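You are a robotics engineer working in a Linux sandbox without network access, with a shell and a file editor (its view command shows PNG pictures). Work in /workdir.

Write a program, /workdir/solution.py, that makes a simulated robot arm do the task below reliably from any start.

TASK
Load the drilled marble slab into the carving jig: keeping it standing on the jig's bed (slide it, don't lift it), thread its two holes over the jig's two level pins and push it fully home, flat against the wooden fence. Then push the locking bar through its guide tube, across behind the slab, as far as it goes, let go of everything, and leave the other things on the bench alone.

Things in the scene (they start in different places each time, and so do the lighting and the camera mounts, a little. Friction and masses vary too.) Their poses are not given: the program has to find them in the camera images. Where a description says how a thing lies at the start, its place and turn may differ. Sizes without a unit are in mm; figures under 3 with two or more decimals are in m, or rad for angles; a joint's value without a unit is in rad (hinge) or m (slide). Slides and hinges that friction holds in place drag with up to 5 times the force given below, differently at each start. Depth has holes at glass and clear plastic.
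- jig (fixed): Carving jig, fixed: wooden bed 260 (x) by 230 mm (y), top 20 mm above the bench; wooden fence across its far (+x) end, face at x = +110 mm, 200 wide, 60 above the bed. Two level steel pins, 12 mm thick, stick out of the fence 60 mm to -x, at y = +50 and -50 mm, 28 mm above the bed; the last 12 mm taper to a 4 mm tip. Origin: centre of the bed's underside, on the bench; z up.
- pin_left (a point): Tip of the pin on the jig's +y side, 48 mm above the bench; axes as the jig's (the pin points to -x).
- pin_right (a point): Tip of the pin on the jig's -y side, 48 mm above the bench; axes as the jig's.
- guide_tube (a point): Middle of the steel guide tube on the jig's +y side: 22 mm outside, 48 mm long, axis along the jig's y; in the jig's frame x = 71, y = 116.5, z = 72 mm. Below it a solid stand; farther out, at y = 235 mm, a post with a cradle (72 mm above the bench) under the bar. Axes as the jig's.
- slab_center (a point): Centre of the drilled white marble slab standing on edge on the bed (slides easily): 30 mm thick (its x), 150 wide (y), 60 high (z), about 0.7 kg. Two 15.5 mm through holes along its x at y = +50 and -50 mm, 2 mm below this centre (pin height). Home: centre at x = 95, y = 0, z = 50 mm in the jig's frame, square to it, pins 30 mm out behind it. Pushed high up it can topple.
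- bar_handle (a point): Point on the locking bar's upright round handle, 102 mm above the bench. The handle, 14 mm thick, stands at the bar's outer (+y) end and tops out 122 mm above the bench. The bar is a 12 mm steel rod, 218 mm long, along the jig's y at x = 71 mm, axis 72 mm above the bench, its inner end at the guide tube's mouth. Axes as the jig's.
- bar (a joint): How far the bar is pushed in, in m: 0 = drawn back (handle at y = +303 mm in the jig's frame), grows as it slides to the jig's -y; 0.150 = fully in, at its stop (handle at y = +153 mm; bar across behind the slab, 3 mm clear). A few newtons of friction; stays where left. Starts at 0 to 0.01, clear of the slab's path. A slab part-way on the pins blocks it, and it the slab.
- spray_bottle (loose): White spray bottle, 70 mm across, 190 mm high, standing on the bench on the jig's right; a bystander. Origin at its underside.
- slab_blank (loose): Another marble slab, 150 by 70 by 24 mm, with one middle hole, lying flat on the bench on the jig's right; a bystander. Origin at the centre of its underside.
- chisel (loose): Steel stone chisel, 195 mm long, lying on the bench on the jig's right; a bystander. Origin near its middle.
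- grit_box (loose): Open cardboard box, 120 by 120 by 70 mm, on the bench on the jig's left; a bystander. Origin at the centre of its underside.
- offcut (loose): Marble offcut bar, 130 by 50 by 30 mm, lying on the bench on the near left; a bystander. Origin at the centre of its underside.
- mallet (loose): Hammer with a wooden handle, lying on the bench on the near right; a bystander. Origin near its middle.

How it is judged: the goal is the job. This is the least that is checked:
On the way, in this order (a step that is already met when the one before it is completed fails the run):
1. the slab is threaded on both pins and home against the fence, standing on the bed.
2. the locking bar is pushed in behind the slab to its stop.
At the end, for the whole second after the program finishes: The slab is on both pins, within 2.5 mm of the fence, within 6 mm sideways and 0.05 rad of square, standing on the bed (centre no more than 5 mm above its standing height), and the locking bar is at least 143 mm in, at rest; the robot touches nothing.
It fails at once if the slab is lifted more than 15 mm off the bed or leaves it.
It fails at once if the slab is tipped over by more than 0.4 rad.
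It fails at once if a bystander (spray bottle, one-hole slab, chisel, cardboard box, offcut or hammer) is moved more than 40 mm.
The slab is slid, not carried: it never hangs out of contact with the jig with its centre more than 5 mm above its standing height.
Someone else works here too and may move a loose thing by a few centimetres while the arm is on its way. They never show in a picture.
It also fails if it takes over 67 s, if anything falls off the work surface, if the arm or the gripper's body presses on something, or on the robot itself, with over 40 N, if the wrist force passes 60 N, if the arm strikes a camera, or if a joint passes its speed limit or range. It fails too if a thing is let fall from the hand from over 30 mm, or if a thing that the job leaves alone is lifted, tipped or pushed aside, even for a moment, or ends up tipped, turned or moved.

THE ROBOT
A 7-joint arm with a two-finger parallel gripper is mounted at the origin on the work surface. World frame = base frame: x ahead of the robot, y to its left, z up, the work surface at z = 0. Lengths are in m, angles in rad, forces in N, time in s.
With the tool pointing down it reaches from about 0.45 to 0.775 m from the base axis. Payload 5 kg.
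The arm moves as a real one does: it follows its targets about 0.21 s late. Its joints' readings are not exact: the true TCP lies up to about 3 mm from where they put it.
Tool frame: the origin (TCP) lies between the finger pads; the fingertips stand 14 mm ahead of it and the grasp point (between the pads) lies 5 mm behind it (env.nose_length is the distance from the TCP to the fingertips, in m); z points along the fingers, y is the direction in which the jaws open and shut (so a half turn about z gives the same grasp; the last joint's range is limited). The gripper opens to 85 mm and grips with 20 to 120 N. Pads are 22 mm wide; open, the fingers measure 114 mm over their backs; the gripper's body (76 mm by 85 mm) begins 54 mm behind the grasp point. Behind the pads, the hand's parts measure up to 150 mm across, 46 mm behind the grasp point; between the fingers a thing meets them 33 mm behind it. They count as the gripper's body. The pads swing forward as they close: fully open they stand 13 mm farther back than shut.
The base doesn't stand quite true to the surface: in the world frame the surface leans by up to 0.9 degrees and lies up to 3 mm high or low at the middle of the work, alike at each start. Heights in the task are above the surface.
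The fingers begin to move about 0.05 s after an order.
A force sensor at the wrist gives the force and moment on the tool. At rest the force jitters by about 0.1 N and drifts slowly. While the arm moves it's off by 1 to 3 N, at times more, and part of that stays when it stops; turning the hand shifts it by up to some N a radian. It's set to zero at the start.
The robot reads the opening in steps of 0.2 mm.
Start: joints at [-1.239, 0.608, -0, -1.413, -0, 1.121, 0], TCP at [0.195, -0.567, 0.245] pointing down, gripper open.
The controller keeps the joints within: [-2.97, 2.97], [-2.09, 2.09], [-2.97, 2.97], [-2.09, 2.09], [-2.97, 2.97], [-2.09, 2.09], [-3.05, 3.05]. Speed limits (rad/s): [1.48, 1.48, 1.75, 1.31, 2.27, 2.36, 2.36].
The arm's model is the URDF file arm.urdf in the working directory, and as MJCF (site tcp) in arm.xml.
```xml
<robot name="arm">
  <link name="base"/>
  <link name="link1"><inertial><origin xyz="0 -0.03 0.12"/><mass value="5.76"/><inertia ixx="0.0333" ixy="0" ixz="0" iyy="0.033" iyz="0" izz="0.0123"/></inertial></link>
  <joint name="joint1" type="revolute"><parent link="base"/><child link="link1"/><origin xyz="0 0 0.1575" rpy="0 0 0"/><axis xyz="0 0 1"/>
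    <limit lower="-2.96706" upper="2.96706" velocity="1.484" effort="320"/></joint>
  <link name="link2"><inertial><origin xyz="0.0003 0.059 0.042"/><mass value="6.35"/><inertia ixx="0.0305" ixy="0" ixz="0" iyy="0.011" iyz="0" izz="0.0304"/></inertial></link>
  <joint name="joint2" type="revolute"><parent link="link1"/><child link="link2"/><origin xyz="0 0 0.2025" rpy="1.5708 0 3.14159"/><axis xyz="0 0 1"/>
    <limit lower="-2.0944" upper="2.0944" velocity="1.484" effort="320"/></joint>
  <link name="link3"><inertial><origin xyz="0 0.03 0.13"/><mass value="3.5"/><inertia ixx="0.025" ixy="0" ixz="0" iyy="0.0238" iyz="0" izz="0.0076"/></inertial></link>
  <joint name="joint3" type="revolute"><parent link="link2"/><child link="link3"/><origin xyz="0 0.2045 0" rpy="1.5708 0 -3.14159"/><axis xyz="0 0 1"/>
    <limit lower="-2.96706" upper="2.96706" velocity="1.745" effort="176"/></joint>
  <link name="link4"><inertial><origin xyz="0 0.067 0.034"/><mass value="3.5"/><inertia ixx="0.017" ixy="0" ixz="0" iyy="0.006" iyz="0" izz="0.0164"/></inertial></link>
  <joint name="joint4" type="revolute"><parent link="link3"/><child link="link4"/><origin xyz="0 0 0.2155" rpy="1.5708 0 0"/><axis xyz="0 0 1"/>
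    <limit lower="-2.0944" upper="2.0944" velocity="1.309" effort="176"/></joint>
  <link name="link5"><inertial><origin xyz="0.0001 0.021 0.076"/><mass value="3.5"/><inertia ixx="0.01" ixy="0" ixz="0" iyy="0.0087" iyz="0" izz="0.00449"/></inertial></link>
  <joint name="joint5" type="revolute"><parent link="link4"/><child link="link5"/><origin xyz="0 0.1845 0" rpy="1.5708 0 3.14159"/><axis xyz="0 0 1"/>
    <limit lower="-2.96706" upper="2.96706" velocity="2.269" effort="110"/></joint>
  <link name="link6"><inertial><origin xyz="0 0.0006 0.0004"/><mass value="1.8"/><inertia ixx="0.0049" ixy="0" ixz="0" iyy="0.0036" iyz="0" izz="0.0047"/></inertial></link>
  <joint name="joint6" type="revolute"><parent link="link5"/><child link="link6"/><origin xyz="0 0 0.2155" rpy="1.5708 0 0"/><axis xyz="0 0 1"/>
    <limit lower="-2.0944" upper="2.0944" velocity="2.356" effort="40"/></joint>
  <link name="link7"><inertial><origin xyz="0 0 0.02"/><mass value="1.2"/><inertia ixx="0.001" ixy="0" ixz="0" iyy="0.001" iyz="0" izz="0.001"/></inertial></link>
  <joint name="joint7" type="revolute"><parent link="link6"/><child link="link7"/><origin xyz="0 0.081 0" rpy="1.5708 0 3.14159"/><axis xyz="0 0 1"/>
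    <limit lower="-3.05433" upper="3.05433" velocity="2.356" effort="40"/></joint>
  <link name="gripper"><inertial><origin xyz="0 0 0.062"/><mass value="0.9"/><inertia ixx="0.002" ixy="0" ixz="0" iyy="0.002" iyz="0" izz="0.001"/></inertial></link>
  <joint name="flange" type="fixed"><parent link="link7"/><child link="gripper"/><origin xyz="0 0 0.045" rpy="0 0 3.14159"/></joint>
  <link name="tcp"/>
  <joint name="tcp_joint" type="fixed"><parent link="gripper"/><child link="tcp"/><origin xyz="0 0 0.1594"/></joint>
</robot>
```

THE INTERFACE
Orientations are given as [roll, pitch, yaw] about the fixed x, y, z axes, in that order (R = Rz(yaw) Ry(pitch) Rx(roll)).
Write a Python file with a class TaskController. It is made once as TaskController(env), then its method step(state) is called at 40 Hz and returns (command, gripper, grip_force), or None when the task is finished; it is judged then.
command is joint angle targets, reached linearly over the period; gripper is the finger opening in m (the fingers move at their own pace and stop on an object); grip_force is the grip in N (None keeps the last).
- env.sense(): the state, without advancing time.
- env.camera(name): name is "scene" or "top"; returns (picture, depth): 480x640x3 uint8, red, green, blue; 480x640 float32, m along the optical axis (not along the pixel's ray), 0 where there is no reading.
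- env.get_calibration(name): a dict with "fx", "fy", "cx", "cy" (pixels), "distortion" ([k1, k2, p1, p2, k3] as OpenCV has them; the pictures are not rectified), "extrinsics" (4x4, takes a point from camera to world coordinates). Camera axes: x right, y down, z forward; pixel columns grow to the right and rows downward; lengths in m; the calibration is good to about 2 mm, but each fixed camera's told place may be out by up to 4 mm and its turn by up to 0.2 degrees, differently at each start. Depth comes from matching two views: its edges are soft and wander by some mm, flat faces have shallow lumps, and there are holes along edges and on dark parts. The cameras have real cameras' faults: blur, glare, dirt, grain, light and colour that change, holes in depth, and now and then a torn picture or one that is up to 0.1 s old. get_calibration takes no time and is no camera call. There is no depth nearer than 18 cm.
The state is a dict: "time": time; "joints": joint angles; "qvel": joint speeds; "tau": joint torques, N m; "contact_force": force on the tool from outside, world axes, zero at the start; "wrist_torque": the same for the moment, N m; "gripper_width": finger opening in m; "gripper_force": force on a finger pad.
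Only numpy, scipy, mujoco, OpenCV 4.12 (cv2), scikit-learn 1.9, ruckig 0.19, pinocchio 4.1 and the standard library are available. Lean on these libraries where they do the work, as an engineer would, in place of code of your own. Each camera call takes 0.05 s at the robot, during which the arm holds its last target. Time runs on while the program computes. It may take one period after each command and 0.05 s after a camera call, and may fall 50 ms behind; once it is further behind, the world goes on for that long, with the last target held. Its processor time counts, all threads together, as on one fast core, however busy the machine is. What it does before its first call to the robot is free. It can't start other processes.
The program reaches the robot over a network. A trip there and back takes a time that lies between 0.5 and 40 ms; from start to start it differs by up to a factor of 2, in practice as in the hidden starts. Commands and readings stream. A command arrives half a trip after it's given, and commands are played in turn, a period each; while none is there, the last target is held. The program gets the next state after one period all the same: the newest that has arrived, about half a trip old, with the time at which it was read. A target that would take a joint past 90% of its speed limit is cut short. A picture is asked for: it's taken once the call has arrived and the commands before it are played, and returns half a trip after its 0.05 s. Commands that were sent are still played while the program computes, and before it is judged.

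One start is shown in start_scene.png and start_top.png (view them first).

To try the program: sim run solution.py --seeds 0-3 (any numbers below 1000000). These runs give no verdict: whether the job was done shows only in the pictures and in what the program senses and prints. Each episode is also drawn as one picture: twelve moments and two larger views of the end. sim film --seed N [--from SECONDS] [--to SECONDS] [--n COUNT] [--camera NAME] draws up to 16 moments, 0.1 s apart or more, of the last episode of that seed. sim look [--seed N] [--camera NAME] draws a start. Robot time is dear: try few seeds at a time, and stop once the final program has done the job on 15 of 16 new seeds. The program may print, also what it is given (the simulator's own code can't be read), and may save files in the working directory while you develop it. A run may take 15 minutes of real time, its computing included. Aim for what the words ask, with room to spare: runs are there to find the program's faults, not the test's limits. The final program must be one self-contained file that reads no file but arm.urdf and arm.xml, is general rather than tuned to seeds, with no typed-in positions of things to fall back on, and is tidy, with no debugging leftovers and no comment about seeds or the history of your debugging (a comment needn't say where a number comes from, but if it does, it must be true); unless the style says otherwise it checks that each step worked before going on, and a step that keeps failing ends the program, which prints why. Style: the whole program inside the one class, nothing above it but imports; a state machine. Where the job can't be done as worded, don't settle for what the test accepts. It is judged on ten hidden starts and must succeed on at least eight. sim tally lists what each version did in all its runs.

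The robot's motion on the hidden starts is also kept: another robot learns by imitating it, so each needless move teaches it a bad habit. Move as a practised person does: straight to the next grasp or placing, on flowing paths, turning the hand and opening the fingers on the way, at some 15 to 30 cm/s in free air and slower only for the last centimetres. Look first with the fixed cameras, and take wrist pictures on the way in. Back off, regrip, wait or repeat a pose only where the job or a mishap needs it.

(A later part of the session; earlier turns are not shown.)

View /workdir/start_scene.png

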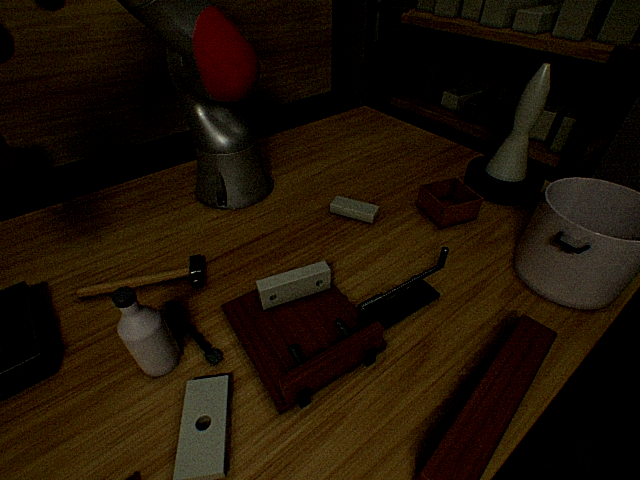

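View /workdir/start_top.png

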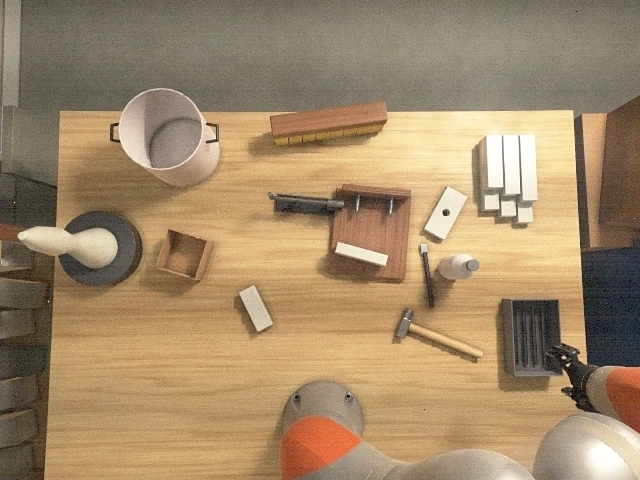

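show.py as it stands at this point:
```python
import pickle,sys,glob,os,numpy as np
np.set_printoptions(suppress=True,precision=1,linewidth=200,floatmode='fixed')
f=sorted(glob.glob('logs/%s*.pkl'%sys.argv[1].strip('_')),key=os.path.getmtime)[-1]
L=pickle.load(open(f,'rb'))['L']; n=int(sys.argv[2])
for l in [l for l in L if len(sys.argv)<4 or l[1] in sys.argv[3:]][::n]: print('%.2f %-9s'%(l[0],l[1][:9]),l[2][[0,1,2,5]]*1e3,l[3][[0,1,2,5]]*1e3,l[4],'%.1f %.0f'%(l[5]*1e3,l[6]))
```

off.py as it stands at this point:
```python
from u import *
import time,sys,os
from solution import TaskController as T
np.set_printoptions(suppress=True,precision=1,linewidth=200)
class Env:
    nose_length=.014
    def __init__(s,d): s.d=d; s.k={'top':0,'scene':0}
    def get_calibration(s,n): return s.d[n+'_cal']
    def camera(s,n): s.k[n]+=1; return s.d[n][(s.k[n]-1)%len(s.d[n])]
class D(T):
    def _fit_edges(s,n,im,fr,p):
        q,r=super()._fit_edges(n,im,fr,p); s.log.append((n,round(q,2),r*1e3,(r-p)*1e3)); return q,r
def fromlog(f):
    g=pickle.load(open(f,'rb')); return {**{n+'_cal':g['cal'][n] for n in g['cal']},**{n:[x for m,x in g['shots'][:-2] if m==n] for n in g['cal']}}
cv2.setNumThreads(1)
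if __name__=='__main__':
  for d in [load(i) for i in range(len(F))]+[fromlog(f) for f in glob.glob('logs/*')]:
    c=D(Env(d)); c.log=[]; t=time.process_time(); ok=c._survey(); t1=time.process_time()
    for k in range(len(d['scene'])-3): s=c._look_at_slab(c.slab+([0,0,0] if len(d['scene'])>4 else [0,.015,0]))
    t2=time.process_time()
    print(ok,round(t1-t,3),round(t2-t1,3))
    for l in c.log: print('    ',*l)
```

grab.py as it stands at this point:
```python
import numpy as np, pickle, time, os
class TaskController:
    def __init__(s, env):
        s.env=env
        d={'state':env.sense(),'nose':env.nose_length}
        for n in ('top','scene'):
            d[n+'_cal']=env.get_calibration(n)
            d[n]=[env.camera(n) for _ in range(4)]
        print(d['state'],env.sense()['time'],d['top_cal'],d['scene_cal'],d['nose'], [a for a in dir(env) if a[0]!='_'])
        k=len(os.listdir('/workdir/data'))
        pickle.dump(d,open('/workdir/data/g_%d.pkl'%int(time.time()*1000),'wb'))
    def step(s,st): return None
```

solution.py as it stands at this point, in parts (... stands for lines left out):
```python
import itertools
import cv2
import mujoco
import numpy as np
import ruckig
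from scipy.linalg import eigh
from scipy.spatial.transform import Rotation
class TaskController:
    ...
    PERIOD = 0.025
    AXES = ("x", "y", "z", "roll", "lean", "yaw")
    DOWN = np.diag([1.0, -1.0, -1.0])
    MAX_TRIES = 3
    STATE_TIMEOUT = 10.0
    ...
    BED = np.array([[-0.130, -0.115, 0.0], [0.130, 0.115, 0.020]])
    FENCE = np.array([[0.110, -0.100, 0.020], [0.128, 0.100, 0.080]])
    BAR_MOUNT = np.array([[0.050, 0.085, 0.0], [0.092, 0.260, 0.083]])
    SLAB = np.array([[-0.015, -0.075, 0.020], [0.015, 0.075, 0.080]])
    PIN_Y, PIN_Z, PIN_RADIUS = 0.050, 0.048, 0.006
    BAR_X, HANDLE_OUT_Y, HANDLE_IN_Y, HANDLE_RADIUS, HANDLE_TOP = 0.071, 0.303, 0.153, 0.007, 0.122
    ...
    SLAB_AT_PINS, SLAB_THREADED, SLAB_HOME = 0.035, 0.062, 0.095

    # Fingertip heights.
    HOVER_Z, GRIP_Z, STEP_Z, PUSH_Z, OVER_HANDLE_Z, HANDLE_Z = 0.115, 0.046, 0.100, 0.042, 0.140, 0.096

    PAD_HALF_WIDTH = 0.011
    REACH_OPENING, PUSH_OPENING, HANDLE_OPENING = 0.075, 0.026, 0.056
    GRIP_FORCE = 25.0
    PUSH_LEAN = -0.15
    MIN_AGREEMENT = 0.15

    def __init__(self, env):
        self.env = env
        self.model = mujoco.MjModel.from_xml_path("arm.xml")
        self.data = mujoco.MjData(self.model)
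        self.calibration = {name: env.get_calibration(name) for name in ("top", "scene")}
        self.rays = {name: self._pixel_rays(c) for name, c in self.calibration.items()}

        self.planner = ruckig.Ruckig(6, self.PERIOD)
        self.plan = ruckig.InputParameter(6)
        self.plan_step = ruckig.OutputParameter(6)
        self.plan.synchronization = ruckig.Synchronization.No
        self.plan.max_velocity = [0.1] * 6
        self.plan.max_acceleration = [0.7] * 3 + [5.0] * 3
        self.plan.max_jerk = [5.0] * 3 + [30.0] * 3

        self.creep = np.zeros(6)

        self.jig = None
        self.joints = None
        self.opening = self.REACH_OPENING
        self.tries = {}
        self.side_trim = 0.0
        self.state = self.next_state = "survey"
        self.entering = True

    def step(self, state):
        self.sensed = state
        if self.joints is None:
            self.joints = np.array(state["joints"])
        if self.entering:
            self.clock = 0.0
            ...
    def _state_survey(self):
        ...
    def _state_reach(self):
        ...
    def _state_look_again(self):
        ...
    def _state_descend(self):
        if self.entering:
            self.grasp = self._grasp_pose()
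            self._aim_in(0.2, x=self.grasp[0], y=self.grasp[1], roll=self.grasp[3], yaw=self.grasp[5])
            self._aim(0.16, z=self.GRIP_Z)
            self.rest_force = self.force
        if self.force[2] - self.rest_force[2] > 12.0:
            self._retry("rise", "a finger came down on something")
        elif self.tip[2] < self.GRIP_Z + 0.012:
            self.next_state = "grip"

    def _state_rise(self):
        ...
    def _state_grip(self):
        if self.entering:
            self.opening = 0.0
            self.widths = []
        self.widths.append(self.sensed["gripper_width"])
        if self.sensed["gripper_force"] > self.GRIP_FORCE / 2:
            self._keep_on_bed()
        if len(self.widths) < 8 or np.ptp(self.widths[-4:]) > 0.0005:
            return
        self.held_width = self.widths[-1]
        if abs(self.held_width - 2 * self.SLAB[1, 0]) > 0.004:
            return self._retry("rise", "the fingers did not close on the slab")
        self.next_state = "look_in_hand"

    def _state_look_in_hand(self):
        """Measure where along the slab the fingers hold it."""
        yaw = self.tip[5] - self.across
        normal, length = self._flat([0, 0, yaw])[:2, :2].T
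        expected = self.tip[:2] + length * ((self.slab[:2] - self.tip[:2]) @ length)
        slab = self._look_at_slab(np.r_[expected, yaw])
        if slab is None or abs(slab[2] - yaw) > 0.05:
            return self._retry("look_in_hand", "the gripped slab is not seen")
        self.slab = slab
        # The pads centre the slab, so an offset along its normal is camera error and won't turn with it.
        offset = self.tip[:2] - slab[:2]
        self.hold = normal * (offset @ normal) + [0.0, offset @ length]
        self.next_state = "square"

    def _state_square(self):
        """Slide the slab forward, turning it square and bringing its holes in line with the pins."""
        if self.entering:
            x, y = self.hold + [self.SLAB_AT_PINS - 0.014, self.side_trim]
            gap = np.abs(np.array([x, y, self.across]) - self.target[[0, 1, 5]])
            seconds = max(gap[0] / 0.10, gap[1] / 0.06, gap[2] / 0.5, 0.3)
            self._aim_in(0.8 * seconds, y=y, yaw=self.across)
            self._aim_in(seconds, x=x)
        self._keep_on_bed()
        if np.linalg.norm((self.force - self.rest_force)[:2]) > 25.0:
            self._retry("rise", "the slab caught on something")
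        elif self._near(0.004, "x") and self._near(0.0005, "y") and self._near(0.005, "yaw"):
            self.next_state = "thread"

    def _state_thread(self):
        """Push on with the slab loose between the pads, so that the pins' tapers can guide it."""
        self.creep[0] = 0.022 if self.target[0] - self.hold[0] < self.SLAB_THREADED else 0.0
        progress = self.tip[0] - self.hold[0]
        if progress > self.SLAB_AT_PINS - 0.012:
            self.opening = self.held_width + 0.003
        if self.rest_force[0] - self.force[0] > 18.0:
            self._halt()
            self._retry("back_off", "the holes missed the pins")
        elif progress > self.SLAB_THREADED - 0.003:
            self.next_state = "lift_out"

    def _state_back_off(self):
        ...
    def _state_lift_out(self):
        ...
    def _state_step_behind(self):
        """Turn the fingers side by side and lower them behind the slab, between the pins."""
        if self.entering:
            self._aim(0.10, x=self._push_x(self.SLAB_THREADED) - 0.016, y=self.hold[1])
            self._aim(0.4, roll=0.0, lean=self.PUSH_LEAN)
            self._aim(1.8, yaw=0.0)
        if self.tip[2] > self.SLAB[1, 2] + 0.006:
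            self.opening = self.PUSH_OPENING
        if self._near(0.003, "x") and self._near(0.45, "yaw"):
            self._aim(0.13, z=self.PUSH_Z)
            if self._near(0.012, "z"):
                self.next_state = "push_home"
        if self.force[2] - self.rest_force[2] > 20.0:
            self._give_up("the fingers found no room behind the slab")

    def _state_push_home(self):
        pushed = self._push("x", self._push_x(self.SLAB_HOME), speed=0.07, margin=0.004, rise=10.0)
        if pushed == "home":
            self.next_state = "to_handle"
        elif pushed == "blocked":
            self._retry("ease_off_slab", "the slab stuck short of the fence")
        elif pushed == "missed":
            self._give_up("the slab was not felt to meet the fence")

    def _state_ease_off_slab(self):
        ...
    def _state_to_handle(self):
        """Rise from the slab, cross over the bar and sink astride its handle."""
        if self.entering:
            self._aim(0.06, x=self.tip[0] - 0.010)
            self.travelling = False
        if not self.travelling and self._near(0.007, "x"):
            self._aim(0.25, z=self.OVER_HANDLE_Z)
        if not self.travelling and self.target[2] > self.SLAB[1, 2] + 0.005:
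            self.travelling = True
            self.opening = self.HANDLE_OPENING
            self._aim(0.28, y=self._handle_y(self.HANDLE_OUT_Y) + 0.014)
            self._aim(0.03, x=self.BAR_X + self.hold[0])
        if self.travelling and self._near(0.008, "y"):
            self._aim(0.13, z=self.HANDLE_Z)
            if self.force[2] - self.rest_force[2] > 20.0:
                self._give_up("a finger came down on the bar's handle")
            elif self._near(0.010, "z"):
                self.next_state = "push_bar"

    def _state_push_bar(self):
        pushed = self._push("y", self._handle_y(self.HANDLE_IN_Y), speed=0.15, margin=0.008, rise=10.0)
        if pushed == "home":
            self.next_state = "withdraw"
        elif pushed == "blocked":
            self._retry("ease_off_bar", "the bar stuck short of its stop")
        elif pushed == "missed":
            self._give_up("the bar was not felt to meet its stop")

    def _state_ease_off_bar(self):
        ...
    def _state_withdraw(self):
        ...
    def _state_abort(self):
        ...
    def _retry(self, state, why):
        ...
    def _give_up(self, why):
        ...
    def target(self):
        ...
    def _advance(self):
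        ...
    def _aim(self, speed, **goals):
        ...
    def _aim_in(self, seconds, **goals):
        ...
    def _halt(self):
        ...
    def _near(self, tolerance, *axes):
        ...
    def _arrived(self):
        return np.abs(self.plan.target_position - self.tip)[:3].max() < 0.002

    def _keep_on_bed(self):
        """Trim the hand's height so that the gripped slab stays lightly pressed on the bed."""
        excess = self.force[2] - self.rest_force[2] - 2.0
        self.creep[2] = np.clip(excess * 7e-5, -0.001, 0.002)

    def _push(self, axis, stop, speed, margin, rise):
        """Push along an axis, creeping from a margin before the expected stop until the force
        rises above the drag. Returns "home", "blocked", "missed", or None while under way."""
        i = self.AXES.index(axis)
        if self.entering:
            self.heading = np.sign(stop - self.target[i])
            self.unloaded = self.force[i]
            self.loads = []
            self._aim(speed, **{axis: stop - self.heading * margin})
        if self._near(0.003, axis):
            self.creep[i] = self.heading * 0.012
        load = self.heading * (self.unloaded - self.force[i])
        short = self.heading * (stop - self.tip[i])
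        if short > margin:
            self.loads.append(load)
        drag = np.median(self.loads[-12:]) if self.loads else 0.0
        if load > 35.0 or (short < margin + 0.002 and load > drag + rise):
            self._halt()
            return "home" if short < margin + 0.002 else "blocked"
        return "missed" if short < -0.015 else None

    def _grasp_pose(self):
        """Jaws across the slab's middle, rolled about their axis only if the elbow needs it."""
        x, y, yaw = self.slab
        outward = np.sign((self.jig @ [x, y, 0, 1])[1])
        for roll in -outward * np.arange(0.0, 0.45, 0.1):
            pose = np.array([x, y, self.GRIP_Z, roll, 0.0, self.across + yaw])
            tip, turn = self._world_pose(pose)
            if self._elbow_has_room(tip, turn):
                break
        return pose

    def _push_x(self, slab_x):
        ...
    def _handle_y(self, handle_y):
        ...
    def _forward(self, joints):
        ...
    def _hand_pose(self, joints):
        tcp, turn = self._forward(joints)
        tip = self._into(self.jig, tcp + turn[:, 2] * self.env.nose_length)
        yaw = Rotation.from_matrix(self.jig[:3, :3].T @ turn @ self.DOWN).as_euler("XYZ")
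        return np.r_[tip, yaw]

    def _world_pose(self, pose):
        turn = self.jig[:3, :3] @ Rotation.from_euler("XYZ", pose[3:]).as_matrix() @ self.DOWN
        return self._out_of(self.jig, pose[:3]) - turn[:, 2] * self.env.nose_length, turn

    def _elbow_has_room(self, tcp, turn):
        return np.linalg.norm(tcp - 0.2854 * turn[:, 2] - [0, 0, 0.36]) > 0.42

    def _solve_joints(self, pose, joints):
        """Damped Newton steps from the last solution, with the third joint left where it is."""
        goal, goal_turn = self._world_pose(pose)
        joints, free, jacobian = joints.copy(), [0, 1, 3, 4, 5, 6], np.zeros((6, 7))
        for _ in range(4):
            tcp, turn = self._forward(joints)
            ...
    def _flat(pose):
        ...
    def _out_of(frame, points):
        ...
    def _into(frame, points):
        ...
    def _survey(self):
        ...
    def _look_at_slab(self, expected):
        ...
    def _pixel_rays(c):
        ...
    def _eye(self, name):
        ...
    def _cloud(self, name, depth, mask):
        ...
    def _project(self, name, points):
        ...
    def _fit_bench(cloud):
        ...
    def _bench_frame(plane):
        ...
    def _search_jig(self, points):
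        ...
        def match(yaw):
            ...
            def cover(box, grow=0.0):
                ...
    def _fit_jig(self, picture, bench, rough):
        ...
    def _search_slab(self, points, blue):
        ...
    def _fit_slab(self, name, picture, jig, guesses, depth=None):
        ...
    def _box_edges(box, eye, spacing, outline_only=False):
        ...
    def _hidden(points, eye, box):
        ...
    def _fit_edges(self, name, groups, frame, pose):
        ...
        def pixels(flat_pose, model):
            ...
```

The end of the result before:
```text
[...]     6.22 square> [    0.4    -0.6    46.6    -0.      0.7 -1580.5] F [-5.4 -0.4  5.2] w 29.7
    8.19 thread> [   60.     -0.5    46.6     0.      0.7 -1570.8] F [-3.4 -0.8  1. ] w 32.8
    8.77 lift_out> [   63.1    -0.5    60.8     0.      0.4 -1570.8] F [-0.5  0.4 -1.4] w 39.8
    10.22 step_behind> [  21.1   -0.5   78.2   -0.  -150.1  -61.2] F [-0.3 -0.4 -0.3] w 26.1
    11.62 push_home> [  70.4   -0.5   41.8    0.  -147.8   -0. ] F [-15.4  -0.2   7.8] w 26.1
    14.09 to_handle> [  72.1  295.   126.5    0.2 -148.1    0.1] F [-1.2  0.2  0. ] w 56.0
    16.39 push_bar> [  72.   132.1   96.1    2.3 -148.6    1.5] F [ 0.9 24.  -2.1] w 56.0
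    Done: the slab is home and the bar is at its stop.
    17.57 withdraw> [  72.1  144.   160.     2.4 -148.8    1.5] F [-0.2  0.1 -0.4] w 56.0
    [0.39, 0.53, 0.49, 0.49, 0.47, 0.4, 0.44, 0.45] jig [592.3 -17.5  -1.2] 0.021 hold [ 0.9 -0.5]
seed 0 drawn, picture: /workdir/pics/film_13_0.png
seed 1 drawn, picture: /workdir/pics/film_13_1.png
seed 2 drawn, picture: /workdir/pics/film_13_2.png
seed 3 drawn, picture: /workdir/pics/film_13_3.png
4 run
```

```bash
cd /workdir; python3 show.py 592 3 square thread push_home push_bar withdraw| cut -c1-130; 
cat > ends.py <<'E'
import sys,cv2,numpy as np,glob
fs=sys.argv[1:]; r=[]
for f in fs:
    im=cv2.imread(f); a=im[675+130:675+360,600+170:600+500].copy(); a=cv2.resize(a,(495,345),interpolation=cv2.INTER_CUBIC); cv2.putText(a,f[10:-4],(5,20),0,.6,(0,255,255),2); r.append(a)
while len(r)%4: r.append(r[0]*0)
cv2.imwrite('a.png',np.vstack([np.hstack(r[i:i+4]) for i in range(0,len(r),4)]))
E
python3 ends.py pics/film_13_*; sim film --seed 3 --from 7.5 --to 14.5 --n 16
```

View /workdir/a.png

```text
5.09 square    [  -77.1    -4.2    46.1 -1784.9] [  -76.9    -4.3    46.3 -1785.0] [-1.4  0.0  9.1] 29.7 30
5.17 square    [  -76.2    -3.9    46.1 -1780.0] [  -76.9    -4.3    46.3 -1785.0] [-1.4  0.0  8.8] 29.7 30
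5.24 square    [  -72.7    -3.5    46.2 -1763.3] [  -77.0    -4.2    46.3 -1784.6] [-2.6 -0.5  9.6] 29.7 30
5.32 square    [  -66.2    -3.2    46.2 -1743.1] [  -76.7    -4.1    46.3 -1781.7] [-6.6 -1.9 13.0] 29.7 30
5.39 square    [  -58.7    -2.8    46.3 -1722.8] [  -74.8    -3.9    46.3 -1772.8] [-7.4 -1.7 12.5] 29.7 30
5.47 square    [  -51.2    -2.4    46.3 -1702.5] [  -70.9    -3.6    46.3 -1758.9] [-6.9 -0.9 10.2] 29.7 30
5.54 square    [  -43.7    -2.0    46.4 -1682.2] [  -65.3    -3.3    46.3 -1741.9] [-5.4 -0.9  7.8] 29.7 30
5.62 square    [  -36.2    -1.7    46.4 -1661.9] [  -58.7    -2.9    46.4 -1723.3] [-5.1 -0.9  7.6] 29.7 30
5.69 square    [  -28.7    -1.3    46.5 -1641.6] [  -51.7    -2.5    46.4 -1703.8] [-5.3 -0.5  7.6] 29.7 30
5.77 square    [  -21.2    -0.9    46.5 -1621.4] [  -44.4    -2.1    46.4 -1683.9] [-4.9 -0.9  6.7] 29.7 30
5.84 square    [  -13.7    -0.6    46.5 -1601.1] [  -37.0    -1.8    46.5 -1663.8] [-5.6 -1.2  5.7] 29.7 30
5.92 square    [   -6.2    -0.5    46.6 -1581.8] [  -29.6    -1.4    46.5 -1643.6] [-6.0 -0.1  5.2] 29.7 30
5.99 square    [    1.3    -0.5    46.6 -1571.7] [  -22.1    -1.0    46.5 -1623.4] [-5.2 -0.1  5.5] 29.7 30
6.07 square    [    8.8    -0.5    46.6 -1570.8] [  -14.6    -0.8    46.6 -1604.2] [-4.5 -1.1  5.8] 29.7 30
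6.14 square    [   15.8    -0.5    46.6 -1570.8] [   -7.1    -0.7    46.6 -1589.5] [-4.8 -1.1  5.6] 29.7 30
6.22 square    [   20.4    -0.5    46.7 -1570.8] [    0.4    -0.6    46.6 -1580.5] [-5.4 -0.4  5.2] 29.7 30
6.29 thread    [   23.5    -0.5    46.7 -1570.8] [    7.5    -0.6    46.6 -1575.7] [-4.0  0.0  5.1] 29.7 30
6.37 thread    [   25.2    -0.5    46.7 -1570.8] [   13.6    -0.6    46.7 -1573.2] [-4.0  0.5  4.8] 29.7 30
6.44 thread    [   26.9    -0.5    46.7 -1570.8] [   18.2    -0.6    46.7 -1572.0] [-3.9 -0.3  5.0] 29.7 30
6.52 thread    [   28.5    -0.5    46.7 -1570.8] [   21.5    -0.5    46.7 -1571.4] [-4.6 -0.3  5.3] 29.7 30
6.59 thread    [   30.2    -0.5    46.7 -1570.8] [   24.0    -0.5    46.7 -1571.1] [-4.3  0.1  6.1] 29.7 30
6.67 thread    [   31.8    -0.5    46.7 -1570.8] [   26.1    -0.5    46.7 -1570.9] [ 0.8  0.2 -0.5] 31.1 0
6.74 thread    [   33.5    -0.5    46.7 -1570.8] [   28.0    -0.5    46.6 -1570.9] [-3.7 -0.0  1.5] 32.8 2
6.82 thread    [   35.1    -0.5    46.7 -1570.8] [   29.7    -0.5    46.6 -1570.9] [-3.5 -0.4  1.5] 32.8 2
6.89 thread    [   36.8    -0.5    46.7 -1570.8] [   31.4    -0.5    46.6 -1570.8] [-3.5 -0.3  1.1] 32.8 2
6.97 thread    [   38.4    -0.5    46.7 -1570.8] [   33.0    -0.5    46.6 -1570.8] [-3.5  0.1  1.3] 32.8 2
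7.04 thread    [   40.1    -0.5    46.7 -1570.8] [   34.7    -0.5    46.6 -1570.8] [-3.5 -0.9  1.4] 32.8 2
7.12 thread    [   41.7    -0.5    46.7 -1570.8] [   36.4    -0.5    46.6 -1570.8] [-3.1 -0.4  1.1] 32.8 2
7.19 thread    [   43.4    -0.5    46.7 -1570.8] [   38.0    -0.5    46.6 -1570.8] [-3.5 -0.4  1.6] 32.8 2
7.27 thread    [   45.0    -0.5    46.7 -1570.8] [   39.7    -0.5    46.6 -1570.8] [-3.4 -0.4  1.5] 32.8 2
7.34 thread    [   46.7    -0.5    46.7 -1570.8] [   41.3    -0.5    46.6 -1570.8] [-3.6 -0.5  1.7] 32.8 2
7.42 thread    [   48.3    -0.5    46.7 -1570.8] [   43.0    -0.5    46.6 -1570.8] [-3.7 -0.1  1.4] 32.8 2
7.49 thread    [   50.0    -0.5    46.7 -1570.8] [   44.6    -0.5    46.6 -1570.8] [-3.4 -0.5  1.5] 32.8 2
7.57 thread    [   51.6    -0.5    46.7 -1570.8] [   46.3    -0.5    46.6 -1570.8] [-3.2 -0.5  1.3] 32.8 2
7.64 thread    [   53.3    -0.5    46.7 -1570.8] [   47.9    -0.5    46.6 -1570.8] [-3.5 -0.4  1.6] 32.8 2
7.72 thread    [   54.9    -0.5    46.7 -1570.8] [   49.6    -0.5    46.6 -1570.8] [-3.4 -0.5  1.6] 32.8 2
7.79 thread    [   56.6    -0.5    46.7 -1570.8] [   51.2    -0.5    46.6 -1570.8] [-3.7 -0.4  1.3] 32.8 2
7.87 thread    [   58.2    -0.5    46.7 -1570.8] [   52.9    -0.5    46.6 -1570.8] [-3.4 -0.6  1.6] 32.8 2
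7.94 thread    [   59.9    -0.5    46.7 -1570.8] [   54.5    -0.5    46.6 -1570.8] [-3.4 -0.2  1.6] 32.8 2
8.02 thread    [   61.5    -0.5    46.7 -1570.8] [   56.2    -0.5    46.6 -1570.8] [-3.7 -0.3  1.9] 32.8 2
8.09 thread    [   63.2    -0.5    46.7 -1570.8] [   57.8    -0.5    46.6 -1570.8] [-3.4 -0.2  1.9] 32.8 2
8.17 thread    [   63.2    -0.5    46.7 -1570.8] [   59.5    -0.5    46.6 -1570.8] [-3.5 -0.5  1.4] 32.8 2
10.27 push_home [21.0 -0.5 46.2 -0.0] [ 21.1  -0.5  72.4 -39.6] [ 0.5 -1.1  0.2] 26.1 0
10.34 push_home [22.6 -0.5 42.8  0.0] [ 21.1  -0.5  63.5 -20.0] [-0.7 -0.5 -0.9] 26.1 0
10.42 push_home [26.7 -0.5 42.0  0.0] [21.2 -0.5 55.5 -9.9] [-1.4 -0.5 -1.8] 26.1 0
10.49 push_home [31.9 -0.5 42.0  0.0] [21.9 -0.5 49.5 -4.8] [-1.9 -0.2 -0.7] 26.1 0
10.57 push_home [37.1 -0.5 42.0  0.0] [24.1 -0.5 45.8 -2.3] [-0.9  0.2 -1.2] 26.1 0
10.64 push_home [42.4 -0.5 42.0  0.0] [27.8 -0.5 43.9 -1.1] [-1.0 -0.3 -1.2] 26.1 0
10.72 push_home [47.6 -0.5 42.0  0.0] [32.2 -0.5 42.9 -0.6] [ 0.0 -0.2 -1.2] 26.1 0
10.79 push_home [52.9 -0.5 42.0  0.0] [36.8 -0.5 42.4 -0.3] [-3.0  0.2 -0.1] 26.1 1
10.87 push_home [58.1 -0.5 42.0  0.0] [41.9 -0.5 42.1 -0.1] [-3.5 -0.2  1.1] 26.1 2
10.94 push_home [62.9 -0.5 42.0  0.0] [47.0 -0.5 42.0 -0.1] [-3.7 -0.1  1.4] 26.1 2
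11.02 push_home [66.4 -0.5 42.0  0.0] [52.2 -0.5 42.0 -0.0] [-3.2 -0.4  1.4] 26.1 2
11.09 push_home [67.7 -0.5 42.0  0.0] [57.2 -0.5 42.0 -0.0] [-3.3 -0.3  0.7] 26.1 2
11.17 push_home [68.6 -0.5 42.0  0.0] [61.4 -0.5 41.9  0.0] [-3.0 -0.0  0.9] 26.1 1
11.24 push_home [69.5 -0.5 42.0  0.0] [64.3 -0.5 41.9  0.0] [-3.6  0.0  1.3] 26.1 2
11.32 push_home [70.4 -0.5 42.0  0.0] [66.3 -0.5 41.9  0.0] [-3.7 -0.3  0.7] 26.1 2
11.39 push_home [71.3 -0.5 42.0  0.0] [67.8 -0.5 41.9  0.0] [-3.5 -0.3  1.2] 26.1 2
11.47 push_home [72.2 -0.5 42.0  0.0] [69.0 -0.5 41.9 -0.0] [-3.9 -0.0  1.0] 26.1 2
11.54 push_home [73.1 -0.5 42.0  0.0] [70.0 -0.5 41.9  0.0] [-4.2 -0.2  1.6] 26.1 2
11.62 push_home [70.4 -0.5 41.8 -0.0] [70.4 -0.5 41.8 -0.0] [-15.4  -0.2   7.8] 26.1 8
14.17 push_bar  [ 71.9 295.6  97.2  -0.0] [ 72.1 295.5 118.5   0.1] [-0.5  0.2 -0.2] 56.0 0
14.24 push_bar  [ 71.9 293.2  96.1  -0.0] [ 72.0 295.8 110.6   0.0] [-0.7 -0.3 -1.8] 56.0 0
14.32 push_bar  [ 71.9 287.0  96.0  -0.0] [ 71.9 295.5 104.4  -0.1] [-0.1  0.3 -1.2] 56.0 0
14.39 push_bar  [ 71.9 277.4  96.0  -0.0] [ 71.8 294.3 100.3   0.2] [-0.3  0.4 -0.7] 56.0 0
14.47 push_bar  [ 71.9 266.3  96.0  -0.0] [ 71.8 290.8  98.1   0.3] [-0.2  1.4 -0.5] 56.0 0
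14.54 push_bar  [ 71.9 255.1  96.0  -0.0] [ 71.9 284.5  97.0   0.4] [-0.6  1.0 -0.7] 56.0 0
14.62 push_bar  [ 71.9 243.8  96.0  -0.0] [ 72.0 276.0  96.5   0.3] [-0.1 -0.3 -0.7] 56.0 0
14.69 push_bar  [ 71.9 232.6  96.0  -0.0] [ 72.0 267.2  96.4   1.0] [-1.5 13.8 -0.4] 56.0 7
14.77 push_bar  [ 71.9 221.3  96.0  -0.0] [ 72.1 256.8  96.3   1.2] [-2.8 13.5  1.6] 56.0 7
14.84 push_bar  [ 71.9 210.1  96.0  -0.0] [ 72.1 245.9  96.3   1.2] [-3.5 12.3  2.5] 56.0 7
14.92 push_bar  [ 71.9 198.8  96.0  -0.0] [ 72.1 234.9  96.2   1.2] [-3.7 12.4  1.8] 56.0 7
14.99 push_bar  [ 71.9 187.6  96.0  -0.0] [ 72.1 223.7  96.2   1.2] [-3.5 13.0  2.0] 56.0 7
15.07 push_bar  [ 71.9 176.3  96.0  -0.0] [ 72.1 212.5  96.2   1.2] [-3.8 12.2  2.2] 56.0 7
15.14 push_bar  [ 71.9 165.1  96.0  -0.0] [ 72.0 201.2  96.2   1.2] [-3.0 13.9  3.1] 56.0 7
15.22 push_bar  [ 71.9 154.3  96.0  -0.0] [ 72.0 190.0  96.1   1.2] [-3.9 13.2  2.2] 56.0 7
15.29 push_bar  [ 71.9 146.0  96.0  -0.0] [ 72.0 178.7  96.1   1.2] [-4.2 12.4  1.7] 56.0 7
15.37 push_bar  [ 71.9 141.1  96.0  -0.0] [ 72.0 167.8  96.1   1.1] [-2.3 13.1  1.7] 56.0 7
15.44 push_bar  [ 71.9 138.9  96.0  -0.0] [ 72.0 158.1  96.1   0.9] [-3.2 11.3  1.1] 56.0 6
15.52 push_bar  [ 71.9 137.9  96.0  -0.0] [ 72.0 150.6  96.1   0.8] [-1.5 11.7  0.5] 56.0 6
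15.59 push_bar  [ 71.9 137.0  96.0  -0.0] [ 72.0 145.5  96.1   0.7] [-1.3 11.7  0.3] 56.0 6
15.67 push_bar  [ 71.9 136.1  96.0  -0.0] [ 72.0 142.3  96.1   0.7] [ 0.5 12.2  0.6] 56.0 6
15.74 push_bar  [ 71.9 135.2  96.0  -0.0] [ 72.0 140.2  96.1   0.8] [ 0.7 11.9 -0.1] 56.0 6
15.82 push_bar  [ 71.9 134.3  96.0  -0.0] [ 72.0 138.8  96.1   0.9] [ 0.3 11.8 -0.2] 56.0 6
15.89 push_bar  [ 71.9 133.4  96.0  -0.0] [ 72.0 137.6  96.1   0.9] [ 0.5 11.7 -0.3] 56.0 6
15.97 push_bar  [ 71.9 132.5  96.0  -0.0] [ 72.0 136.6  96.1   0.9] [ 0.6 11.6 -0.2] 56.0 6
16.04 push_bar  [ 71.9 131.6  96.0  -0.0] [ 72.0 135.6  96.1   0.9] [ 0.1 11.6 -0.6] 56.0 6
16.12 push_bar  [ 71.9 130.7  96.0  -0.0] [ 72.0 134.7  96.1   0.9] [ 0.0 12.0 -0.7] 56.0 6
16.19 push_bar  [ 71.9 129.8  96.0  -0.0] [ 72.0 133.8  96.1   0.9] [ 0.4 11.6 -0.5] 56.0 6
16.27 push_bar  [ 71.9 128.9  96.0  -0.0] [ 72.0 132.8  96.1   0.9] [ 0.3 12.1  0.0] 56.0 6
16.34 push_bar  [ 71.9 128.0  96.0  -0.0] [ 72.0 132.2  96.1   1.1] [ 0.6 19.3 -1.4] 56.0 10
16.42 withdraw  [ 72.0 132.1  96.1   1.5] [ 72.0 132.0  96.1   1.7] [ 0.9 26.4 -2.5] 56.0 13
16.49 withdraw  [ 72.0 132.9  96.1   1.5] [ 72.0 132.1  96.1   2.3] [ 1.9 26.4 -4.3] 56.0 13
16.57 withdraw  [ 72.0 136.0  96.1   1.5] [ 72.0 132.4  96.1   2.3] [ 1.7 16.8 -3.5] 56.0 8
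16.64 withdraw  [ 72.0 140.1  96.2   1.5] [ 72.0 132.8  96.1   2.0] [ 0.5  5.0 -2.0] 56.0 3
16.72 withdraw  [ 72.0 143.2  97.8   1.5] [ 72.0 133.9  96.1   1.3] [-0.2 -1.4 -0.1] 56.0 0
16.79 withdraw  [ 72.0 144.0 102.6   1.5] [ 72.0 136.7  96.2   1.3] [-0.4 -0.0 -0.9] 56.0 0
16.87 withdraw  [ 72.0 144.0 111.4   1.5] [ 72.0 139.6  97.1   1.5] [-0.4  0.6 -1.6] 56.0 0
16.94 withdraw  [ 72.0 144.0 123.2   1.5] [ 71.9 141.7  99.9   1.6] [-0.7  1.3 -1.2] 56.0 0
17.02 withdraw  [ 72.0 144.0 135.9   1.5] [ 71.9 142.9 105.4   1.6] [ 0.2  0.1 -1.3] 56.0 0
17.09 withdraw  [ 72.0 144.0 147.5   1.5] [ 72.0 143.5 113.7   1.6] [-0.1  0.8 -0.4] 56.0 0
17.17 withdraw  [ 72.0 144.0 156.0   1.5] [ 72.1 143.7 124.1   1.6] [ 0.3  0.6 -2.1] 56.0 0
17.24 withdraw  [ 72.0 144.0 160.6   1.5] [ 72.2 143.9 135.0   1.5] [-0.4 -0.7 -1.2] 56.0 0
17.32 withdraw  [ 72.0 144.0 161.9   1.5] [ 72.3 144.0 144.8   1.5] [-0.3 -0.7 -0.3] 56.0 0
17.39 withdraw  [ 72.0 144.0 162.0   1.5] [ 72.3 144.0 152.3   1.5] [-0.3 -0.4  0.4] 56.0 0
17.47 withdraw  [ 72.0 144.0 162.0   1.5] [ 72.2 144.0 157.0   1.5] [ 0.1 -0.4 -0.2] 56.0 0
17.54 withdraw  [ 72.0 144.0 162.0   1.5] [ 72.2 144.0 159.5   1.5] [-0.4 -0.2 -0.5] 56.0 0
picture: /workdir/pics/part_0_3.png
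```

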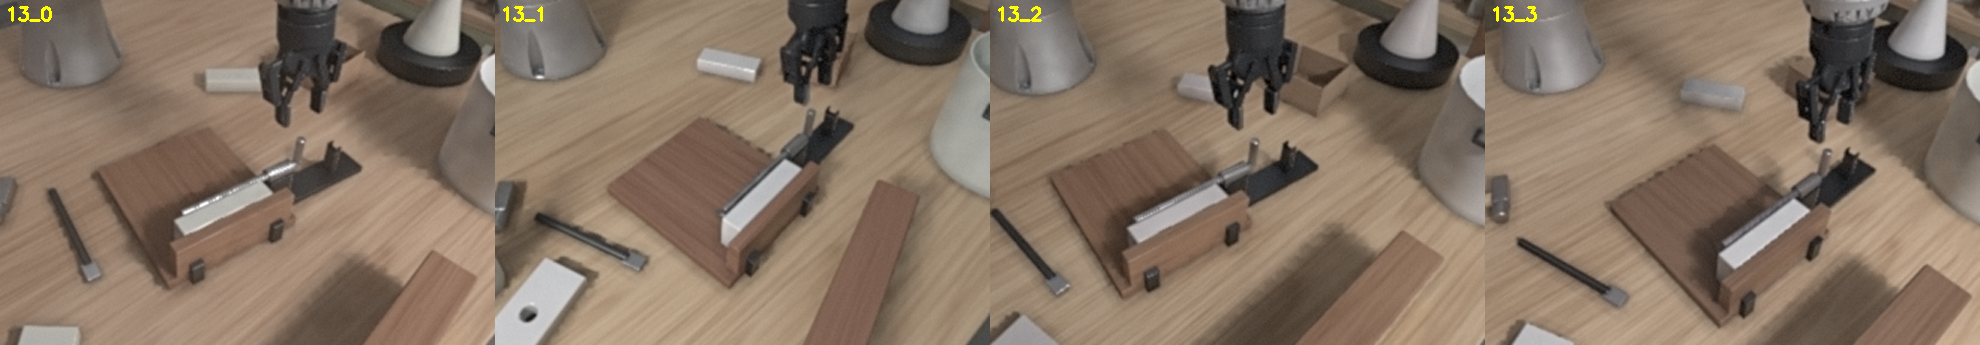

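```bash
cd /workdir; cat > e4.py <<'E'
exec(open('ed.py').read())
rep("speed=0.15, margin=0.008, rise=10.0","speed=0.15, margin=0.010")
rep("margin=0.004, rise=10.0","margin=0.004")
rep("speed, margin, rise)","speed, margin)")
rep("""        if load > 35.0 or (short < margin + 0.002 and load > drag + rise):
            self._halt()
            return "home" if short < margin + 0.002 else "blocked\"""","""        in_range = short < margin + 0.001
        if load > self.PUSH_LIMIT or (in_range and load > drag + self.STOP_RISE):
            self._halt()
            return "home" if in_range else "blocked\"""")
rep("""    GRIP_FORCE = 25.0
    PUSH_LEAN = -0.15
    MIN_AGREEMENT = 0.15
""","""    PUSH_LEAN = -0.15

    # Forces: the grip, an unexpected contact, the rise over the drag at a stop, the hardest push.
    GRIP_FORCE, BUMP_FORCE, STOP_RISE, PUSH_LIMIT = 25.0, 18.0, 9.0, 35.0

    # The elbow nears its limit when the wrist comes this close to the shoulder.
    SHOULDER, WRIST_TO_TCP, MIN_WRIST_REACH = np.array([0.0, 0.0, 0.36]), 0.2854, 0.42

    # The least share of a model's edges that a picture must bear out.
    MIN_AGREEMENT = 0.15
""")
rep("self.rest_force[2] > 12.0","self.rest_force[2] > self.BUMP_FORCE")
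s=s.replace("self.rest_force[2] > 20.0","self.rest_force[2] > self.BUMP_FORCE")
rep("self.force[0] > 18.0","self.force[0] > self.BUMP_FORCE")
rep("[:2]) > 25.0","[:2]) > self.PUSH_LIMIT")
rep("""            tip, turn = self._world_pose(pose)
            if self._elbow_has_room(tip, turn):
""","""            tcp, turn = self._world_pose(pose)
            if np.linalg.norm(tcp - self.WRIST_TO_TCP * turn[:, 2] - self.SHOULDER) > self.MIN_WRIST_REACH:
""")
rep("""    def _elbow_has_room(self, tcp, turn):
        return np.linalg.norm(tcp - 0.2854 * turn[:, 2] - [0, 0, 0.36]) > 0.42

""","")
rep("""        yaw = Rotation.from_matrix(self.jig[:3, :3].T @ turn @ self.DOWN).as_euler("XYZ")
        return np.r_[tip, yaw]""","""        angles = Rotation.from_matrix(self.jig[:3, :3].T @ turn @ self.DOWN).as_euler("XYZ")
        return np.r_[tip, angles]""")
func("_state_look_in_hand",'''
    def _state_look_in_hand(self):
        """Measure where along the slab the fingers hold it. Closing does not shift it lengthwise,
        so the look before the grasp serves if the hand now hides too much of it."""
        yaw = self.tip[5] - self.across
        normal, length = self._flat([0, 0, yaw])[:2, :2].T
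        self.slab = np.r_[self.tip[:2] + length * ((self.slab[:2] - self.tip[:2]) @ length), yaw]
        slab = self._look_at_slab(self.slab)
        if slab is not None and abs(slab[2] - yaw) < 0.03:
            self.slab = slab
        # The pads centre the slab, so an offset along its normal is camera error and won't turn with it.
        offset = self.tip[:2] - self.slab[:2]
        self.hold = normal * (offset @ normal) + [0.0, offset @ length]
        self.next_state = "square"
''')
rep("""        self.creep = np.zeros(6)

        self.jig = None
        self.joints = None
        self.opening = self.REACH_OPENING
        self.tries = {}
        self.side_trim = 0.0
""","""        self.creep = np.zeros(6)

        self.jig = None  # the jig's frame in the world
        self.slab = None  # the slab's flat pose, as last seen
        self.hold = None  # (x, y) of the hand from the slab's centre once that is square
        self.across = None  # the hand's yaw with its jaws along the jig's x
        self.side_trim = 0.0  # sideways correction after missing the pins
        self.joints = None
        self.opening = self.REACH_OPENING
        self.tries = {}
""")
rep("        self.plan.max_jerk = [5.0] * 3 + [30.0] * 3\n\n","        self.plan.max_jerk = [5.0] * 3 + [30.0] * 3\n")
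open('solution.py','w').write(s)
E
python3 e4.py
cat > kin.py <<'E'
import numpy as np, itertools, pickle, glob, io, contextlib
from solution import TaskController as T
from off import Env, load
env=Env(load(0))
class K(T):
    def _survey(s): s.jig=s._flat(s.J); s.slab=s.S+s.move; return True
    def _look_at_slab(s,e): return s.S.copy()
for J,S,mv in itertools.product([(.47,0,0),(.47,-.13,-.17),(.48,-.05,.17),(.62,.02,-.17),(.62,-.13,.17)],[(-.085,0,.33),(-.085,.035,-.33),(-.035,-.035,.33)],[(0,0,0),(.03,-.02,.2)]):
    c=K(env); c.J,c.S,c.move=np.array(J),np.array(S),np.array(mv); q=np.array([-1.239,.608,0,-1.413,0,1.121,0]); h=[q]*4; w=.085; err=0; sp=0; t=0; lo=9; o=io.StringIO(); roll=0; clear=9
    with contextlib.redirect_stdout(o):
      while True:
        F=np.zeros(3)
        if c.state=='push_home': F[0]=-2e4*max(c.tip[0]-.069,0)
        if c.state=='push_bar': F[1]=2e4*max(.132-c.tip[1],0)
        if c.state in('grip','square'): F[2]=2
        r=c.step(dict(joints=q,contact_force=F,gripper_width=w,gripper_force=0))
        if r is None: break
        sp=max(sp,(np.abs(r[0]-h[-1])/.025/[1.48,1.48,1.75,1.31,2.27,2.36,2.36]).max()); h.append(r[0]); q=q+.2*(h[-5]-q); t+=.025
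        w+=np.clip(max(r[1],.03 if c.state in('grip','look_in_hand','square','thread') else 0)-w,-.0037,.0037)
        err=max(err,np.abs(c._hand_pose(r[0])-c.target)[:3].max()); lo=min(lo,r[0][3]); roll=max(roll,abs(c.target[3]))
        if c.state=='descend' and c.tip[2]<.085: clear=min(clear,-np.abs(c.tip[:2]-c.S[:2]).max())
    print(J,S,mv[0],'t %.1f err %.1f sp %.2f q4 %.2f roll %.1f xy %.1f'%(t,err*1e3,sp,lo,roll,clear*1e3),o.getvalue()[:12])
E
python3 kin.py
sed -i 's/^        print.*$//' grab.py; sim run grab.py --seeds 100-119 | tail -1
cat > off2.py <<'E'
from off import *
for i in range(8,len(F)):
    c=D(Env(load(i))); c.log=[]; ok=c._survey()
    if not ok: print(i,'FAIL',c.log); continue
    s=c._look_at_slab(c.slab+[.03,0,0]); print(i,[float(l[1]) for l in c.log],c.log[0][2],c.log[0][3],c.slab*1e3,(s-c.slab)*1e3,(c.jig_in_scene-c.jig)[:2,3]*2e3)
E
python3 off2.py
```

```text
(0.47, 0, 0) (-0.085, 0, 0.33) 0 t 13.3 err 53.0 sp 0.48 q4 -2.08 roll 0.0 xy -52.9 Stopped in s
(0.47, 0, 0) (-0.085, 0, 0.33) 0.03 t 13.6 err 53.0 sp 0.92 q4 -2.08 roll 0.2 xy -52.8 Stopped in s
(0.47, 0, 0) (-0.085, 0.035, -0.33) 0 t 16.6 err 26.5 sp 1.19 q4 -2.08 roll 0.4 xy -0.5 Done: the sl
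(0.47, 0, 0) (-0.085, 0.035, -0.33) 0.03 t 17.0 err 2.5 sp 1.19 q4 -2.08 roll 0.4 xy -3.0 Done: the sl
(0.47, 0, 0) (-0.035, -0.035, 0.33) 0 t 16.0 err 0.0 sp 0.76 q4 -2.02 roll 0.0 xy -0.3 Done: the sl
(0.47, 0, 0) (-0.035, -0.035, 0.33) 0.03 t 16.4 err 0.0 sp 0.76 q4 -2.02 roll 0.0 xy -1.3 Done: the sl
(0.47, -0.13, -0.17) (-0.085, 0, 0.33) 0 t 16.1 err 0.0 sp 0.71 q4 -2.06 roll 0.3 xy -0.4 Done: the sl
(0.47, -0.13, -0.17) (-0.085, 0, 0.33) 0.03 t 16.5 err 0.0 sp 0.71 q4 -2.06 roll 0.3 xy -1.2 Done: the sl
(0.47, -0.13, -0.17) (-0.085, 0.035, -0.33) 0 t 16.3 err 0.0 sp 0.72 q4 -2.06 roll 0.4 xy -0.4 Done: the sl
(0.47, -0.13, -0.17) (-0.085, 0.035, -0.33) 0.03 t 16.6 err 0.0 sp 0.72 q4 -2.08 roll 0.4 xy -1.0 Done: the sl
(0.47, -0.13, -0.17) (-0.035, -0.035, 0.33) 0 t 15.6 err 0.0 sp 0.80 q4 -1.96 roll 0.0 xy -0.3 Done: the sl
(0.47, -0.13, -0.17) (-0.035, -0.035, 0.33) 0.03 t 16.0 err 0.0 sp 0.80 q4 -1.96 roll 0.0 xy -1.3 Done: the sl
(0.48, -0.05, 0.17) (-0.085, 0, 0.33) 0 t 16.2 err 0.0 sp 0.76 q4 -2.05 roll 0.2 xy -0.4 Done: the sl
(0.48, -0.05, 0.17) (-0.085, 0, 0.33) 0.03 t 16.6 err 0.0 sp 0.76 q4 -2.06 roll 0.2 xy -1.3 Done: the sl
(0.48, -0.05, 0.17) (-0.085, 0.035, -0.33) 0 t 16.4 err 0.0 sp 0.71 q4 -2.06 roll 0.3 xy -0.4 Done: the sl
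(0.48, -0.05, 0.17) (-0.085, 0.035, -0.33) 0.03 t 16.7 err 0.0 sp 0.71 q4 -2.07 roll 0.3 xy -1.2 Done: the sl
(0.48, -0.05, 0.17) (-0.035, -0.035, 0.33) 0 t 15.8 err 0.0 sp 0.88 q4 -1.95 roll 0.0 xy -0.3 Done: the sl
(0.48, -0.05, 0.17) (-0.035, -0.035, 0.33) 0.03 t 16.2 err 0.0 sp 0.88 q4 -1.95 roll 0.0 xy -1.3 Done: the sl
(0.62, 0.02, -0.17) (-0.085, 0, 0.33) 0 t 16.8 err 0.0 sp 0.76 q4 -1.80 roll 0.0 xy -0.2 Done: the sl
(0.62, 0.02, -0.17) (-0.085, 0, 0.33) 0.03 t 17.2 err 0.0 sp 0.76 q4 -1.74 roll 0.0 xy -1.3 Done: the sl
(0.62, 0.02, -0.17) (-0.085, 0.035, -0.33) 0 t 17.0 err 0.0 sp 0.76 q4 -1.82 roll 0.0 xy -0.2 Done: the sl
(0.62, 0.02, -0.17) (-0.085, 0.035, -0.33) 0.03 t 17.3 err 0.0 sp 0.76 q4 -1.76 roll 0.0 xy -1.3 Done: the sl
(0.62, 0.02, -0.17) (-0.035, -0.035, 0.33) 0 t 16.4 err 0.0 sp 0.76 q4 -1.70 roll 0.0 xy -0.2 Done: the sl
(0.62, 0.02, -0.17) (-0.035, -0.035, 0.33) 0.03 t 16.7 err 0.0 sp 0.76 q4 -1.65 roll 0.0 xy -1.3 Done: the sl
(0.62, -0.13, 0.17) (-0.085, 0, 0.33) 0 t 16.2 err 0.0 sp 0.85 q4 -1.66 roll 0.0 xy -0.2 Done: the sl
(0.62, -0.13, 0.17) (-0.085, 0, 0.33) 0.03 t 16.6 err 0.0 sp 0.85 q4 -1.65 roll 0.0 xy -1.3 Done: the sl
(0.62, -0.13, 0.17) (-0.085, 0.035, -0.33) 0 t 16.3 err 0.0 sp 0.85 q4 -1.70 roll 0.0 xy -0.2 Done: the sl
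(0.62, -0.13, 0.17) (-0.085, 0.035, -0.33) 0.03 t 16.7 err 0.0 sp 0.85 q4 -1.70 roll 0.0 xy -1.3 Done: the sl
(0.62, -0.13, 0.17) (-0.035, -0.035, 0.33) 0 t 15.8 err 0.0 sp 0.85 q4 -1.59 roll 0.0 xy -0.2 Done: the sl
(0.62, -0.13, 0.17) (-0.035, -0.035, 0.33) 0.03 t 16.2 err 0.0 sp 0.85 q4 -1.56 roll 0.0 xy -1.2 Done: the sl
20 run
8 [0.48, 0.61, 0.49, 0.52, 0.33, 0.47] [507.8 -42.4  25. ] [-0.2  1.6  5. ] [-70.   27.2 -84.2] [ 0.   0.1 -0. ] [-0.8  0.1]
9 [0.24, 0.59, 0.46, 0.48, 0.25, 0.47] [476.9 -45.7 105.2] [ 0.9  2.3 25.2] [-51.  -25.8 102.1] [ 0.  -0.1 -2.8] [-3.3 -7.7]
10 [0.36, 0.42, 0.3, 0.32, 0.25, 0.33] [ 493.2 -137.9  -54.8] [ 1.2 -1.9  5.2] [-56.5  -1.8  44.4] [-0.  -0.1 -2. ] [-7.4 -2. ]
11 [0.35, 0.43, 0.48, 0.48, 0.13, 0.5] [ 540.6  -68.9 -123.9] [-3.4 -0.9 -3.9] [-45.9   8.1 261.7] [-0.  -0.1 -6.9] [2.8 5.8]
12 [0.44, 0.51, 0.45, 0.45, 0.28, 0.52] [531.3 -75.3 -97.7] [-0.7  0.7 22.3] [-66.9  17.2 -56.4] [ 0.1 -0.1 -7.6] [3.4 0. ]
13 [0.43, 0.53, 0.42, 0.05, 0.2, 0.42] [523.4  47.1   3.1] [-0.6  3.1 23.1] [-65.3 -18.4  21.1] [-0.1  0.2  2.4] [-6.3 -7.8]
14 [0.37, 0.55, 0.51, 0.51, 0.23, 0.54] [551.3   3.3  -8.9] [-0.7 -0.7 11.1] [ -46.3  -23.2 -199.5] [-0.1 -0.  -5.5] [-5.3  6.1]
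15 [0.32, 0.55, 0.48, 0.51, 0.14, 0.5] [513.2 -79.   70.6] [ 1.2  1.  10.6] [-63.5 -26.6 309.2] [ 0.1 -0.1 -4.5] [4.4 2.4]
16 [0.42, 0.6, 0.47, 0.47, 0.24, 0.47] [ 478.9 -100.3  -41. ] [-1.1 -0.3 -1. ] [-71.4 -27.4 252. ] [ 0.1 -0.  -3.5] [1.8 1. ]
17 [0.42, 0.63, 0.5, 0.5, 0.14, 0.49] [ 522.2 -113.4    8.5] [ -1.8  -1.4 -11.5] [-72.4  25.6 123.4] [ 0.1 -0.  -0.4] [ 4.9 -0.4]
18 [0.48, 0.34, 0.35, 0.37, 0.11, 0.38] [ 443.3 -143.7   39. ] [-0.7  4.3 -1. ] [-53.1 -25.4 296. ] [ 0.  -0.   8.7] [-4.2  2.3]
19 [0.44, 0.32, 0.46, 0.44, 0.26, 0.44] [515.3 -62.7 -44.6] [-0.7  1.3 15.4] [-59.8 -19.7  10.4] [  0.2  -0.  -13.7] [-1.3 10.9]
20 [0.5, 0.33, 0.43, 0.44, 0.26, 0.44] [ 531.2 -152.8   56. ] [-0.8  3.2 16. ] [-58.8   7.7  18.2] [ 0.1  0.  -9.7] [0.1 9.5]
21 [0.28, 0.74, 0.44, 0.43, 0.26, 0.44] [ 534.4  -15.5 -124.1] [-1.6 -3.5 15.9] [ -77.6    1.4 -162.3] [-0.3 -0.  -8.2] [ 3.9 -7. ]
22 [0.51, 0.58, 0.43, 0.44, 0.2, 0.44] [532.    6.1  96. ] [-0.  -1.9 16. ] [-79.6 -24.2 -61.6] [ 0.1  0.  -4.9] [ 2.3 -2. ]
23 [0.42, 0.46, 0.45, 0.45, 0.3, 0.45] [581.3  12.3  28.9] [-2.7  0.3  8.9] [ -63.5   32.2 -214.4] [-0.   0.   0.9] [-9.4 -0.2]
24 [0.34, 0.57, 0.48, 0.48, 0.3, 0.47] [507.6 -17.6 -32.4] [-0.4 -1.6 27.6] [-62.1 -11.5 -75.9] [ 0.   0.  -7.7] [-2.8 -3.8]
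25 [0.37, 0.46, 0.43, 0.42, 0.17, 0.42] [523.   46.7 -75. ] [-1.  -1.3  5. ] [-63.1 -27.5 270.6] [  0.   -0.  -13.3] [-4.6 -3.2]
26 [0.36, 0.38, 0.38, 0.38, 0.13, 0.4] [492.9 112.9 128.2] [0.9 0.9 8.2] [-62.8   7.2  26.3] [ 0.3 -0.3  1.1] [ 2.3 -8.6]
27 [0.46, 0.57, 0.51, 0.53, 0.18, 0.61] [501.8   7.5 -97.2] [-2.2 -4.5  2.8] [ -53.   -29.6 -315.5] [-0.1 -0.5  6.8] [ 1.8 -6.9]
```

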